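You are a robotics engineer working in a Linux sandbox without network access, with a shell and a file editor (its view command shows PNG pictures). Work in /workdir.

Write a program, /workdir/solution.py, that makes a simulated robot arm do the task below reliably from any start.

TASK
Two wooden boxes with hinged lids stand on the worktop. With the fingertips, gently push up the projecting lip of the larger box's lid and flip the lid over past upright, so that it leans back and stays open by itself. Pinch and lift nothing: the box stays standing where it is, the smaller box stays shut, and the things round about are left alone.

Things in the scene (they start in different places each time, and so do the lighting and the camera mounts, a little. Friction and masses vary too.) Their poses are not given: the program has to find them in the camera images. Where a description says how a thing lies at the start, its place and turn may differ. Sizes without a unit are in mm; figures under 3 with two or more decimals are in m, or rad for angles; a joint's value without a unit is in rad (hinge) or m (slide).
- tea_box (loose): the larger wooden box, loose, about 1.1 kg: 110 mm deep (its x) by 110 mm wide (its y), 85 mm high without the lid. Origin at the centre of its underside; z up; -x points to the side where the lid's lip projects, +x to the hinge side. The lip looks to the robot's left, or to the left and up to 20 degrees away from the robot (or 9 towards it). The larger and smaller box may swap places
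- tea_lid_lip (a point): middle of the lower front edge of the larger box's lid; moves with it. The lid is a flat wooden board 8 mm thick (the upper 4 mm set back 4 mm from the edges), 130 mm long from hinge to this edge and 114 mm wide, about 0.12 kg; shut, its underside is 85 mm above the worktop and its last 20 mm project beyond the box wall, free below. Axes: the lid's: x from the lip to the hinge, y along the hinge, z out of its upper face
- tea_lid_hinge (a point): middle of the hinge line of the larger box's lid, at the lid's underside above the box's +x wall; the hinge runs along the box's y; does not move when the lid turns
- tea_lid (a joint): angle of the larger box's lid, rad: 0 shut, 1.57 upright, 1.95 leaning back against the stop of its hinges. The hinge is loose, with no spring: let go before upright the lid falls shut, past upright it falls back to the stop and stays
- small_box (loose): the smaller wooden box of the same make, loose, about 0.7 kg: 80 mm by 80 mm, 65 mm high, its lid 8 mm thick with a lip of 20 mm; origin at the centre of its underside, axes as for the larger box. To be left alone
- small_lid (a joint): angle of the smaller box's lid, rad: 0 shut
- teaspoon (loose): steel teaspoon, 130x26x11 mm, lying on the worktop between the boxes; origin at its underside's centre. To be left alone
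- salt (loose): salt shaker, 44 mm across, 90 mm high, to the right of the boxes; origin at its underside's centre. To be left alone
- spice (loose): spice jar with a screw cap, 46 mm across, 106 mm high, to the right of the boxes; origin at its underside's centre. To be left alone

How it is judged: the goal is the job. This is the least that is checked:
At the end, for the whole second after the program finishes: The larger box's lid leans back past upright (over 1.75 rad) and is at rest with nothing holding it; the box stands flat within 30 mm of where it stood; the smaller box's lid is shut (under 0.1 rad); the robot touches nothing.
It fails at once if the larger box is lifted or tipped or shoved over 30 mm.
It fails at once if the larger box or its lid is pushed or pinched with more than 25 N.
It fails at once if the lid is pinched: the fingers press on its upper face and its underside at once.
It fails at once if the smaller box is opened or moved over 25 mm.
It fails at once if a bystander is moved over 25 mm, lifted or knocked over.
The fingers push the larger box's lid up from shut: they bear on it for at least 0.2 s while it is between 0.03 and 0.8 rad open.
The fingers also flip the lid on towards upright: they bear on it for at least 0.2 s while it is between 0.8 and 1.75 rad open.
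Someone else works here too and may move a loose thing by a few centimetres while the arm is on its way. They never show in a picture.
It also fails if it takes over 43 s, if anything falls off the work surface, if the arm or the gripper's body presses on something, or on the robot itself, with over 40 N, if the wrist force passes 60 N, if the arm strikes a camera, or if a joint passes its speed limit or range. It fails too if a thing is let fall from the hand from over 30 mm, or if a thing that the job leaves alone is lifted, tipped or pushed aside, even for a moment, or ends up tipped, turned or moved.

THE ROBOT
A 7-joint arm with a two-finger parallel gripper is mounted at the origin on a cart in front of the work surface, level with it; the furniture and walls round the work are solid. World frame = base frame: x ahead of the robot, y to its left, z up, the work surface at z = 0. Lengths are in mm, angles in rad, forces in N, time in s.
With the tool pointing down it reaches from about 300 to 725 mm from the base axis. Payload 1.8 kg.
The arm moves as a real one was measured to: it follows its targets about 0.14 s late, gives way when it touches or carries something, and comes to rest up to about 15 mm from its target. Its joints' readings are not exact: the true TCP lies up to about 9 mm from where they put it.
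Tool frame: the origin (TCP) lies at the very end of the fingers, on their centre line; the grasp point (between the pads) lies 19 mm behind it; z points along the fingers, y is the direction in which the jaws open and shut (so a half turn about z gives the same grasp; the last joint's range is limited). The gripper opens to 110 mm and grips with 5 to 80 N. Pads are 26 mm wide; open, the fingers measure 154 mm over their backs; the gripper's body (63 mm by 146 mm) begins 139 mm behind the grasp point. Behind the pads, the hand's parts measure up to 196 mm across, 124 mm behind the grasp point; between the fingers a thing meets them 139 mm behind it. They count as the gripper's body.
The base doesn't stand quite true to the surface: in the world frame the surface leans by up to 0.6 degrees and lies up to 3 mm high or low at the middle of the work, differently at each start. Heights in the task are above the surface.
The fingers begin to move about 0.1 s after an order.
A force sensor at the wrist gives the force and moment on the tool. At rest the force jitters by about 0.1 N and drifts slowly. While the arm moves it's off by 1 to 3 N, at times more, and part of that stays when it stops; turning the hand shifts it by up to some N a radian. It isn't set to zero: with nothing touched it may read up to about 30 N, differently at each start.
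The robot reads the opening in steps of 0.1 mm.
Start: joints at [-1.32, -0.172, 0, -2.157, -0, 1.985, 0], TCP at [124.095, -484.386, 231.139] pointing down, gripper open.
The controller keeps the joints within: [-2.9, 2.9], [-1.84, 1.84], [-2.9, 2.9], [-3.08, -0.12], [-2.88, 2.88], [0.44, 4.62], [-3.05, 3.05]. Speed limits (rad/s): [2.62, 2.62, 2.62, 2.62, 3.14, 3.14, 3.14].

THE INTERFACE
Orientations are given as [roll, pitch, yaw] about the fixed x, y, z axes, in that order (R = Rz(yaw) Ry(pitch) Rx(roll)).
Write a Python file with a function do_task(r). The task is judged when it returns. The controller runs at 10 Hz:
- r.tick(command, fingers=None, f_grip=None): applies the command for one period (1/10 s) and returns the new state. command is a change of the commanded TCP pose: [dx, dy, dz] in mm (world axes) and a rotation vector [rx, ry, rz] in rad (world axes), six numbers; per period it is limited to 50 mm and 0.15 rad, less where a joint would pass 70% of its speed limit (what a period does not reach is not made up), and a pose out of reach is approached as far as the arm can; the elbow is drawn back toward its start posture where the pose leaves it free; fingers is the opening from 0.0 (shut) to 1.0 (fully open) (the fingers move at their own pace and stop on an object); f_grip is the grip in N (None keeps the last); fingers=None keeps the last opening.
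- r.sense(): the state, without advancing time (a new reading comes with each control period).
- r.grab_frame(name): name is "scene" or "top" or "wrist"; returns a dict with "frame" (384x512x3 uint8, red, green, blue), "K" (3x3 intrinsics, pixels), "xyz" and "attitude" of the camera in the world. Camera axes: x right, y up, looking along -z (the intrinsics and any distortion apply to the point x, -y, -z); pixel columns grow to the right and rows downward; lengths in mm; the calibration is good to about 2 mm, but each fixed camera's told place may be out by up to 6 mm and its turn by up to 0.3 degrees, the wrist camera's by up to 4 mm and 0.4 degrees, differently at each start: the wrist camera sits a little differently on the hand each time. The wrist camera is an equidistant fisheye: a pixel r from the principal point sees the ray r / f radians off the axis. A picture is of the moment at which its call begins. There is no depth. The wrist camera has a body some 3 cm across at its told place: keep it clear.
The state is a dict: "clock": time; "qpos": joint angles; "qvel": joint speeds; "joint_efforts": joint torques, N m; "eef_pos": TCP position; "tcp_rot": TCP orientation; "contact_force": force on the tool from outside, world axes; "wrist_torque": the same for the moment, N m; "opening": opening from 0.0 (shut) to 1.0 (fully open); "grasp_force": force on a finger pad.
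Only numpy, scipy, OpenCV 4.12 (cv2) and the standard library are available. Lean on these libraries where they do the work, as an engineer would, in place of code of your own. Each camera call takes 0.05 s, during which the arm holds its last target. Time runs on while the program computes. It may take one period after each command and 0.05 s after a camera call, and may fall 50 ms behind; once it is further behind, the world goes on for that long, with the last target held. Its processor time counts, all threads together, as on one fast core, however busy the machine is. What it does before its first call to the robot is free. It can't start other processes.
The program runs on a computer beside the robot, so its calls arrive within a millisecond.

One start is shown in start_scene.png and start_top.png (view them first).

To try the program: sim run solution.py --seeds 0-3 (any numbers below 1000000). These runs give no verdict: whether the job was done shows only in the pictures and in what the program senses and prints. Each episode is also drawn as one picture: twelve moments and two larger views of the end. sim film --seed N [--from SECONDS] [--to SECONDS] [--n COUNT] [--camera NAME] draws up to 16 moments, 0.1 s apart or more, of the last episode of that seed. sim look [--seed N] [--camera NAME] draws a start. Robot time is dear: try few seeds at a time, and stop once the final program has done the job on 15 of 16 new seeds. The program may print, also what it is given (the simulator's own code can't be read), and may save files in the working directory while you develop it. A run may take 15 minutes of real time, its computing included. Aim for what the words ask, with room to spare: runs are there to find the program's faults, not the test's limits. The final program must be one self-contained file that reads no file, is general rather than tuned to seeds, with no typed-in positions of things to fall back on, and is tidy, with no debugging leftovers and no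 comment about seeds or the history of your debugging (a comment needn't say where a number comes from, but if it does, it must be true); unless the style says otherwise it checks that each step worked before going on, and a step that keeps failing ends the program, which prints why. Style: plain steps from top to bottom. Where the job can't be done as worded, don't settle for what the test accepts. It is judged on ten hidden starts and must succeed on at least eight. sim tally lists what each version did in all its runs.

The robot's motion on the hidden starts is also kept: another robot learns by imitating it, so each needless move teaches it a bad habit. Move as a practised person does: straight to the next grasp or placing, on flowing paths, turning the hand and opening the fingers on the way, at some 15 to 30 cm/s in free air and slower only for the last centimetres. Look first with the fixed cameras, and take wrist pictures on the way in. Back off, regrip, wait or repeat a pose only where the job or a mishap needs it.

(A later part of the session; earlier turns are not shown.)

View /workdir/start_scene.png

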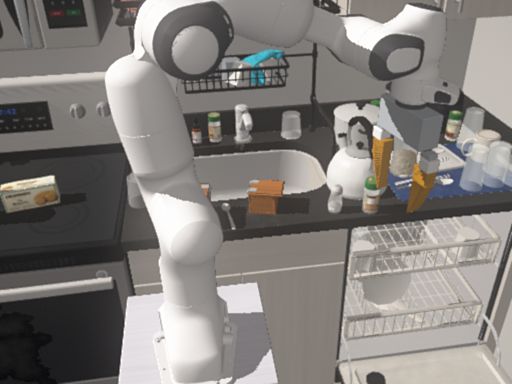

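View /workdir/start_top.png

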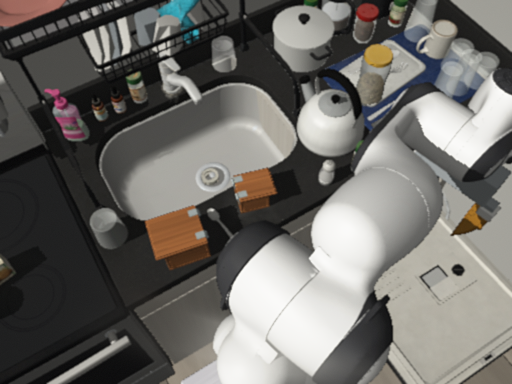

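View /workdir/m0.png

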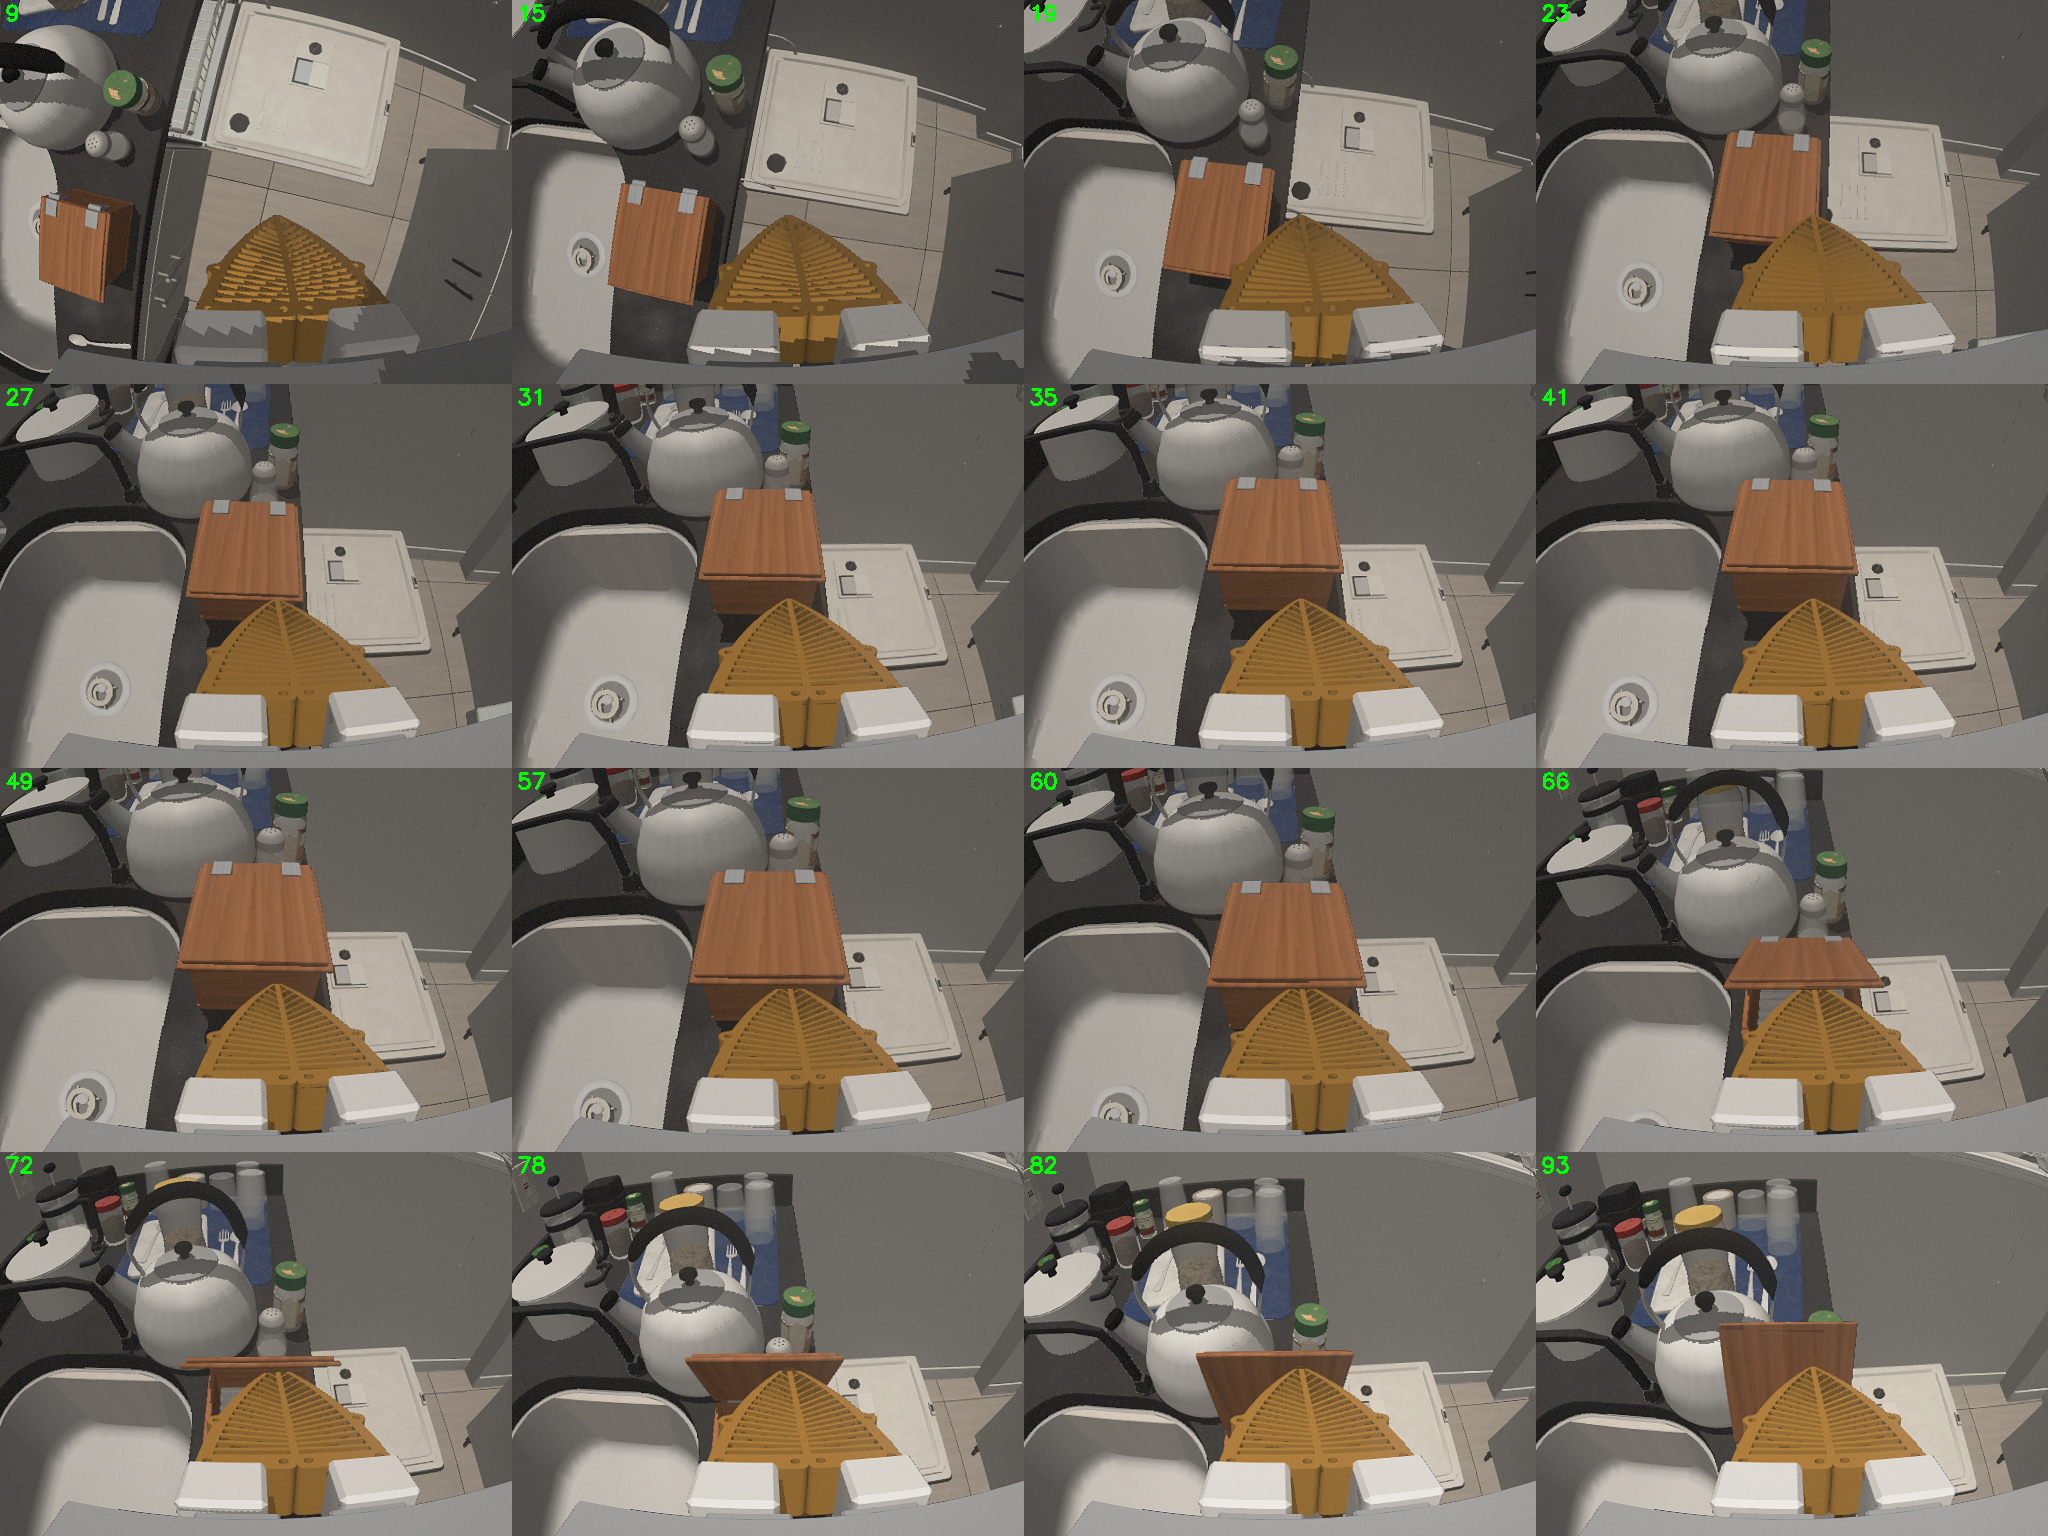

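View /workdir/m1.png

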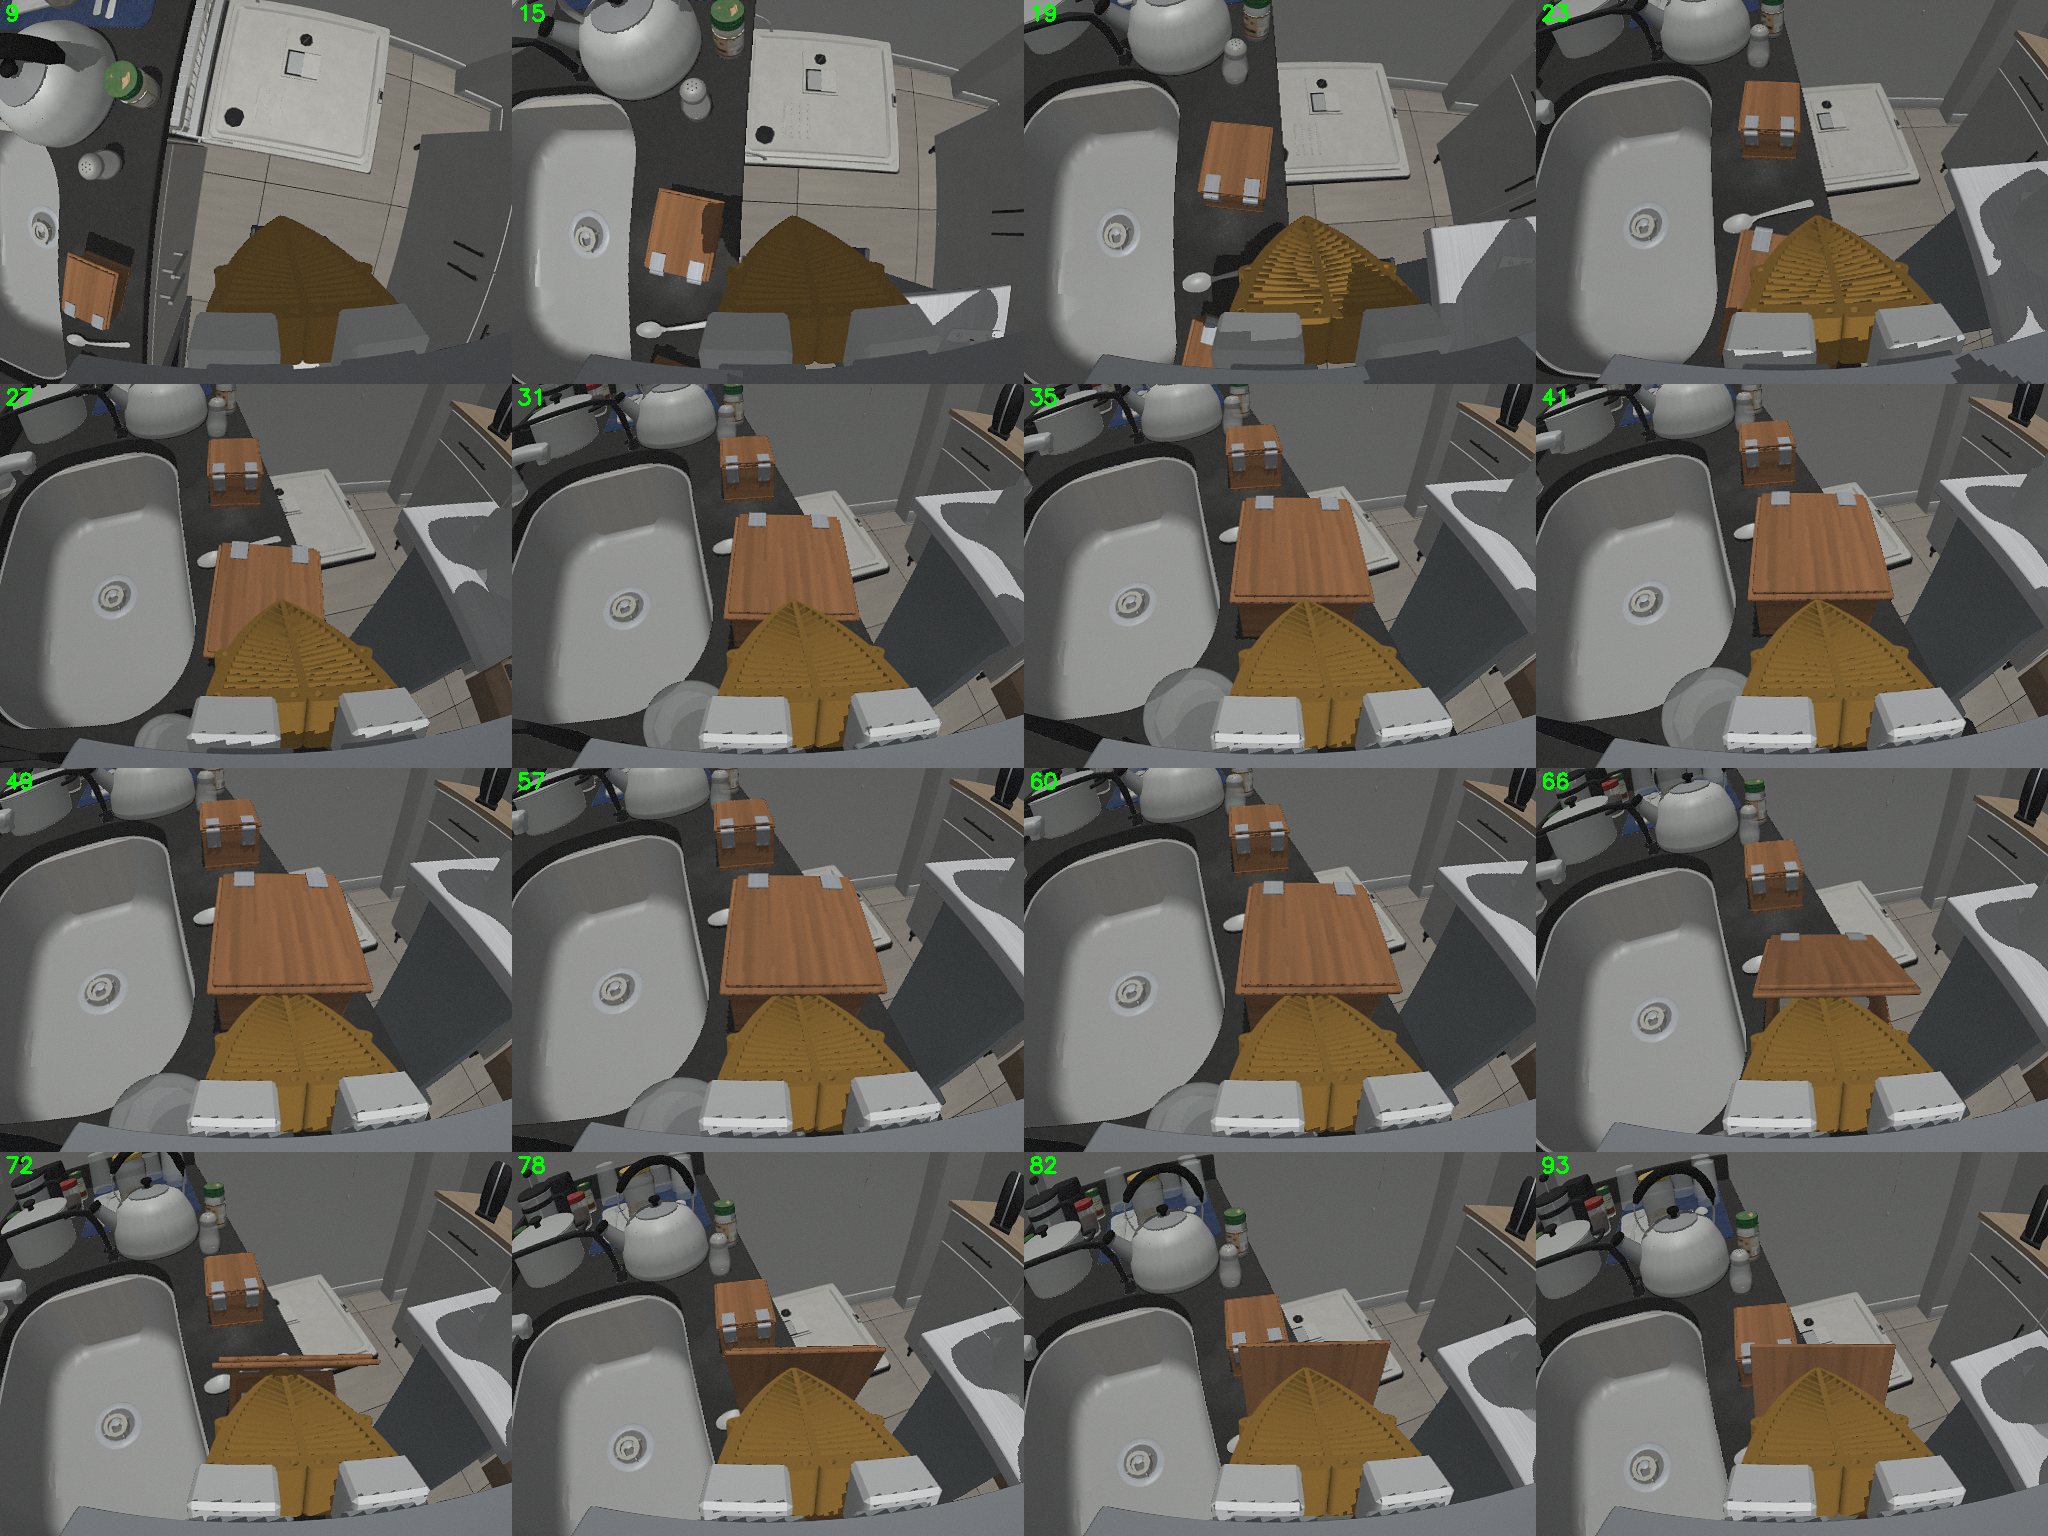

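```bash
cd /workdir; cat > solution.py <<'E'
"""Flip open the lid of the larger wooden box with the shut fingertips.

The top camera finds the box. The hand swings over it, slanting its fingers on the
way, while the wrist camera keeps the box's pose up to date. The fingertips slip under
the lip, carry it along its arc past upright, and draw back.

Lengths are in mm. A box pose is (x, y, z, yaw) of the centre of its underside.
"""
import itertools

import cv2
import numpy as np
from scipy.interpolate import BSpline
from scipy.optimize import least_squares
from scipy.spatial.transform import Rotation


def block(xs, half_width, zs):
    return np.array(list(itertools.product(xs, (-half_width, half_width), zs)), float)


# The larger box in its own frame; the lid is measured from the hinge.
BODY = block((-55, 55), 55, (0, 85))
LID = np.vstack([block((-130, 0), 57, (0, 4)), block((-126, -4), 53, (4, 8))])
HINGE = np.array([55.0, 0.0, 85.0])
LID_LENGTH = 130.0
LID_STOP = 1.95
LID_PLANE = 89.0                              # outlines are compared at this height
YAWS = np.radians(np.arange(-120, -69, 10))   # the lip looks roughly to the left

# The shut hand in the tool frame: the fingertips' corner on the camera's side, and
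# an outline of what the hand hides from the wrist camera.
TIP = np.array([7.0, 0.0, 0.0])
HAND_OUTLINE = np.array([[13, -8, 2], [17, -29, -36], [20, -43, -68], [24, -50, -112],
                         [24, 50, -112], [20, 43, -68], [17, 29, -36], [13, 8, 2]], float)

SLANT = np.radians(38)      # of the fingers below level: the hand clears its neighbours
HOOK_DEPTH = 13.0           # of the tips under the 20 mm lip
HOOK_HEIGHT = 66.0
HOOK_SIDE = -10.0           # along the lip, to the robot's side, away from the sink
CARRY_DEPTH = 24.0          # of the tips under the lid once it is well up
RELEASE_ANGLE = 1.70        # past upright, where the lid goes on by itself

PERIOD = 0.1
LAG = 0.15                  # of the arm behind its targets, s
FREE_SPEED, ARC_SPEED, TOUCH_SPEED = 280.0, 110.0, 35.0
ACCELERATION = 500.0
FORCE_LIMIT = 9.0
ATTEMPTS = 3


class StepFailed(Exception):
    """A step did not work; the message says why."""


def to_world(box, points):
    return Rotation.from_euler("z", box[3]).apply(points) + box[:3]


def to_box(box, points):
    return Rotation.from_euler("z", -box[3]).apply(points - box[:3])


# ---------------------------------------------------------------- seeing

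def pixel_rays(view, pixels, fisheye):
    """World directions of the rays through some pixels."""
    K = view["K"]
    xy = (pixels - K[:2, 2]) / np.diag(K)[:2]
    rays = np.c_[xy, np.ones(len(xy))]
    if fisheye:
        off_axis = np.linalg.norm(xy, axis=1, keepdims=True)
        rays = np.c_[xy * np.sinc(off_axis / np.pi), np.cos(off_axis)]
    return Rotation.from_euler("xyz", view["attitude"]).apply(rays * [1, -1, -1])


def wrist_pixels(view, points):
    """Where world points show in a wrist picture."""
    turn = Rotation.from_euler("xyz", view["attitude"])
    p = turn.apply(points - view["xyz"], inverse=True) * [1, -1, -1]
    radial = np.linalg.norm(p[:, :2], axis=1, keepdims=True)
    xy = p[:, :2] / radial * np.arctan2(radial, p[:, 2:])
    return xy * np.diag(view["K"])[:2] + view["K"][:2, 2]


def on_lid_plane(eye, rays):
    return eye[:2] + rays[:, :2] * (LID_PLANE - eye[2]) / rays[:, 2:]


def colour_mask(view, hue_from, hue_to):
    hsv = cv2.cvtColor(cv2.GaussianBlur(view["frame"], (3, 3), 0.7), cv2.COLOR_RGB2HSV)
    return cv2.inRange(hsv, (hue_from, 105, 20), (hue_to, 255, 255))


def wood_outlines(view, hidden=None):
    """Outlines of the wooden patches, cast onto the lid's plane.

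    A wrist picture comes with `hidden`, the mask of the pixels that the hand covers.
    """
    mask = cv2.morphologyEx(colour_mask(view, 5, 16), cv2.MORPH_CLOSE, np.ones((3, 3)))
    outlines = []
    for contour in cv2.findContours(mask, cv2.RETR_EXTERNAL, cv2.CHAIN_APPROX_NONE)[0]:
        pixels = contour[:, 0]
        if hidden is not None:
            pixels = pixels[hidden[pixels[:, 1], pixels[:, 0]] == 0]
        if len(pixels) > 40:
            rays = pixel_rays(view, pixels, fisheye=hidden is not None)
            outlines.append(on_lid_plane(view["xyz"], rays[rays[:, 2] < -0.2]))
    return [outline for outline in outlines if len(outline) > 40]


def outline_distance(eye, box, lid_angle, points):
    """Signed distance of points on the lid's plane from the box's outline as seen from eye."""
    lid = HINGE + Rotation.from_euler("y", lid_angle).apply(LID)
    corners = on_lid_plane(eye, to_world(box, np.vstack([BODY, lid])) - eye)
    distances = []
    for part in np.split(corners, [len(BODY)]):
        hull = part[cv2.convexHull(part.astype(np.float32), returnPoints=False)[:, 0]]
        edges = np.roll(hull, -1, axis=0) - hull
        normals = edges[:, ::-1] * [1, -1] / np.linalg.norm(edges, axis=1, keepdims=True)
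        distances.append((normals @ points.T - np.sum(normals * hull, 1)[:, None]).max(0))
    return np.minimum(*distances)


def support(distances, width):
    """A soft count of the points that lie on an outline."""
    return np.sum(1 / (1 + (distances / width) ** 2), axis=-1)


def fit_box(eye, points, guess, height_weight):
    """Fit the shut box to outline points, within some 6 cm of a guess.

    Returns the pose and the points that lie on its outline.
    """
    points = points[np.linalg.norm(points - guess[:2], axis=1) < 190]
    if len(points) < 60:
        return guess, points[:0]
    points = points[::len(points) // 300 + 1]

    # Coarse: try shifts and turns on a grid.
    steps = np.arange(-60, 61, 6.0)
    shifts = np.array(list(itertools.product(steps, steps)))
    few = points[::len(points) // 70 + 1]
    shifted = (few[None] - shifts[:, None]).reshape(-1, 2)
    scores = np.array([
        support(outline_distance(eye, np.r_[guess[:3], yaw], 0, shifted).reshape(len(shifts), -1), 4)
        for yaw in YAWS])
    turn, shift = np.unravel_index(scores.argmax(), scores.shape)
    box = np.r_[guess[:2] + shifts[shift], guess[2], YAWS[turn]]

    # Fine: robust least squares on the points near the outline.
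    for gate, scale in ((14, 3.0), (4, 1.0)):
        near = points[np.abs(outline_distance(eye, box, 0, points)) < gate]
        box = least_squares(
            lambda b: np.r_[outline_distance(eye, b, 0, near), height_weight * b[2]],
            box, loss="soft_l1", f_scale=scale, x_scale=[1, 1, 1, 0.015], max_nfev=8, ftol=1e-3).x
    return box, points[np.abs(outline_distance(eye, box, 0, points)) < 2.5]
E
cat > off.py <<'E'
import pickle,glob,time,sys
from solution import *
np.set_printoptions(precision=1,suppress=True,linewidth=200)
def hid(v,s):
    R=Rotation.from_euler('xyz',s['tcp_rot'])
    px=wrist_pixels(v,R.apply(HAND_OUTLINE)+s['eef_pos']).astype(np.int32)
    m=np.zeros((384,512),np.uint8); cv2.fillPoly(m,[px],255); m[px[:,1].max()-5:]=255
    return m,px
def draw(v,b,ang=0,k=3):
    im=cv2.resize(v['frame'][:,:,::-1],None,fx=k,fy=k,interpolation=cv2.INTER_CUBIC)
    lid=HINGE+Rotation.from_euler('y',ang).apply(LID)
    for B in (BODY,lid[:8],lid[8:]):
        for i,j in [(0,2),(1,3),(4,6),(5,7),(0,4),(1,5),(2,6),(3,7),(0,1),(2,3)]:
            for p in wrist_pixels(v,to_world(b,np.linspace(B[i],B[j],12))):
                cv2.circle(im,tuple(np.round((p+.5)*k-.5).astype(int)),1,(0,255,0),-1)
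    return im
if __name__=='__main__':
  out=[]
  for f in sorted(glob.glob('d/t_*')):
    D=pickle.load(open(f,'rb')); print(D['b'])
    for i,v in D['frames']:
        if i<8 or i>54: continue
        s=D['log'][i][2]; m,px=hid(v,s)
        t=time.process_time()
        o=wood_outlines(v,m)
        if not o: continue
        b,inl=fit_box(v['xyz'],np.vstack(o),D['b']+[0,0,0,0],0.2)
        t=time.process_time()-t
        print(i,b[:3],'%.1f'%np.degrees(b[3]),to_world(b,[-75,0,85]),len(inl),sum(map(len,o)),'%.0f ms'%(t*1e3),to_box(b,s['eef_pos']),np.ptp(to_box(b,np.c_[inl,inl[:,0]*0]),axis=0) if len(inl) else '')
        if i in(27,35,49):
            im=draw(v,b); cv2.polylines(im,[px*3],True,(255,0,0)); out.append(im[230:950,480:1140])
  cv2.imwrite('m.png',np.vstack([np.hstack(out[:3]),np.hstack(out[3:6])]))
E
OMP_NUM_THREADS=1 OPENBLAS_NUM_THREADS=1 python3 off.py
```

View /workdir/m.png

```text
[ 445.9 -328.4    0.    -1.5]
9 [ 462.7 -333.6   -2.5] -88.7 [ 461.  -258.6   82.5] 213 278 79 ms [ 114.4 -251.8  230.1] [126.  145.2   0. ]
11 [ 462.8 -333.9   -3.1] -88.8 [ 461.2 -259.    81.9] 212 274 66 ms [  92.4 -215.7  229.8] [113.2 138.6   0. ]
13 [ 462.6 -333.7   -2.6] -88.7 [ 460.9 -258.8   82.4] 98 310 60 ms [  65.9 -179.7  227.3] [104.  131.9   0. ]
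15 [ 463.  -334.7   -3.4] -89.0 [ 461.7 -259.7   81.6] 194 287 65 ms [  35.2 -145.3  224.7] [104.1 125.5   0. ]
17 [ 463.2 -335.9   -4. ] -88.9 [ 461.7 -260.9   81. ] 201 295 57 ms [   1.2 -114.1  219.4] [114.5 120.1   0. ]
19 [ 462.2 -335.6   -1. ] -88.5 [ 460.3 -260.6   84. ] 108 308 57 ms [-31.2 -85.4 207.7] [127.8 115.3   0. ]
21 [ 462.2 -334.8    0.7] -88.7 [ 460.5 -259.8   85.7] 127 340 52 ms [-63.4 -61.8 193.7] [133.9 115.2   0. ]
23 [ 462.3 -335.3   -0.3] -88.7 [ 460.6 -260.3   84.7] 131 344 53 ms [-89.7 -46.  179.2] [137.5 114.7   0. ]
25 [ 462.3 -335.9   -1.3] -88.7 [ 460.5 -260.9   83.7] 136 350 51 ms [-106.1  -38.1  160.8] [147.1 114.6   0. ]
27 [ 462.1 -337.    -2.5] -88.7 [ 460.4 -262.    82.5] 144 359 62 ms [-118.4  -28.5  142.9] [156.4 113.9   0. ]
29 [ 461.8 -336.7   -2.8] -88.8 [ 460.3 -261.7   82.2] 153 376 67 ms [-123.9  -23.7  124.1] [164.4 113.5   0. ]
31 [ 461.7 -337.    -3.5] -88.7 [ 460.  -262.    81.5] 160 387 69 ms [-123.5  -22.2  110. ] [168.7 113.    0. ]
33 [ 461.6 -336.8   -3.1] -88.6 [ 459.9 -261.8   81.9] 168 408 73 ms [-119.9  -21.1   97.1] [170.8 113.    0. ]
35 [ 461.6 -336.8   -3.1] -88.7 [ 459.9 -261.9   81.9] 173 420 55 ms [-117.5  -20.8   89.5] [171.8 113.    0. ]
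37 [ 461.5 -337.1   -3.4] -88.9 [ 460.1 -262.1   81.6] 173 418 70 ms [-116.5  -20.5   88.6] [173.1 112.7   0. ]
39 [ 461.5 -337.    -3.4] -88.7 [ 459.8 -262.    81.6] 174 418 73 ms [-116.4  -19.5   89. ] [171.9 112.8   0. ]
41 [ 461.5 -336.9   -3.2] -88.8 [ 460.  -261.9   81.8] 172 416 75 ms [-116.   -19.4   89. ] [172.9 112.6   0. ]
43 [ 461.5 -337.2   -3.5] -88.7 [ 459.8 -262.2   81.5] 173 418 72 ms [-114.8  -17.9   87.8] [172.4 112.8   0. ]
45 [ 461.4 -337.2   -3.5] -88.7 [ 459.8 -262.2   81.5] 174 422 56 ms [-105.3  -17.7   81.7] [170.7 112.7   0. ]
47 [ 461.3 -337.4   -3.4] -88.9 [ 459.8 -262.4   81.6] 174 425 51 ms [-95.6 -18.   75.3] [169.  112.5   0. ]
49 [ 461.2 -337.3   -3.3] -88.9 [ 459.7 -262.3   81.7] 179 438 55 ms [-86.5 -18.4  68.8] [166.6 112.5   0. ]
51 [ 461.2 -337.4   -3.3] -88.8 [ 459.7 -262.4   81.7] 181 444 55 ms [-78.9 -19.5  64.6] [165.3 112.6   0. ]
53 [ 461.2 -337.4   -3.4] -88.7 [ 459.5 -262.4   81.6] 183 445 55 ms [-79.1 -18.5  64.6] [165.2 112.7   0. ]
[462.1   7.3   0.   -1.9]
9 [462.1   7.3   0. ] -106.3 [483.2  79.3  85. ] 0 65 8 ms [ 490.9 -108.8  227.5] 
11 [462.1   7.3   0. ] -106.3 [483.2  79.3  85. ] 0 87 6 ms [438.8 -83.4 226.8] 
13 [462.1   7.3   0. ] -106.3 [483.2  79.3  85. ] 0 133 6 ms [372.7 -60.9 224.9] 
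15 [462.1   7.3   0. ] -106.3 [483.2  79.3  85. ] 0 226 6 ms [298.4 -40.9 221.6] 
17 [462.1   7.3   0. ] -106.3 [483.2  79.3  85. ] 0 340 6 ms [220.8 -30.6 212.9] 
19 [462.1   7.3   0. ] -106.3 [483.2  79.3  85. ] 0 356 6 ms [150.3 -27.6 209. ] 
21 [420.1 -52.7   0. ] -120.0 [457.6  12.3  85. ] 0 269 21 ms [ 11.1   2.1 200.9] 
23 [433.1 -79.8   1.5] -181.5 [508.1 -81.7  86.5] 26 256 49 ms [ -5.4 -66.8 181.7] [28.7  3.6  0. ]
25 [460.3  10.1  -4.4] -105.6 [480.6  82.3  80.6] 69 455 51 ms [-23.9  -6.2 177. ] [ 57.8 112.9   0. ]
27 [460.    8.7  -3.8] -105.8 [480.4  80.9  81.2] 98 507 44 ms [-62.   -6.  160.8] [ 95.6 113.9   0. ]
29 [459.2   7.1  -2.9] -105.7 [479.4  79.4  82.1] 114 526 53 ms [-81.6  -2.6 136.4] [117.7 114.5   0. ]
31 [459.1   7.2  -2.7] -105.4 [479.   79.5  82.3] 129 552 53 ms [-88.2   3.4 115.4] [132.6 114.5   0. ]
33 [459.5   8.8  -1.6] -105.5 [479.5  81.1  83.4] 147 586 55 ms [-88.9   3.  101. ] [140.9 114.8   0. ]
35 [459.6   8.9  -1.5] -105.5 [479.5  81.2  83.5] 154 601 65 ms [-88.8   1.   92.7] [147.2 114.7   0. ]
37 [459.5   9.1  -1.4] -105.5 [479.6  81.4  83.6] 156 610 65 ms [-87.9   2.3  89.7] [148.1 114.3   0. ]
39 [459.4   9.1  -1.2] -105.5 [479.5  81.3  83.8] 158 612 73 ms [-88.2   4.7  88.7] [145.7 114.5   0. ]
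41 [459.4   9.1  -1.1] -105.5 [479.5  81.3  83.9] 157 614 65 ms [-88.4   6.3  87.9] [146.8 114.7   0. ]
43 [459.3   8.7  -1.2] -105.5 [479.4  81.   83.8] 158 613 68 ms [-88.2   6.6  86.7] [147.3 114.7   0. ]
45 [459.2   8.8  -1.1] -105.6 [479.4  81.   83.9] 163 622 66 ms [-83.6   6.8  82.2] [145.6 114.8   0. ]
47 [459.3   9.2  -0.6] -105.4 [479.3  81.5  84.4] 166 642 47 ms [-75.4   6.8  73.7] [143.6 114.7   0. ]
49 [459.3   9.7  -0.3] -105.5 [479.3  81.9  84.7] 172 660 54 ms [-64.8   6.9  66. ] [139.  114.9   0. ]
51 [459.    8.9  -0.4] -105.8 [479.5  81.   84.6] 174 668 53 ms [-63.7   6.8  64.7] [140.  114.8   0. ]
53 [459.1   9.   -0.6] -105.7 [479.4  81.2  84.4] 175 667 52 ms [-63.5   7.   64.7] [139.5 114.7   0. ]
```

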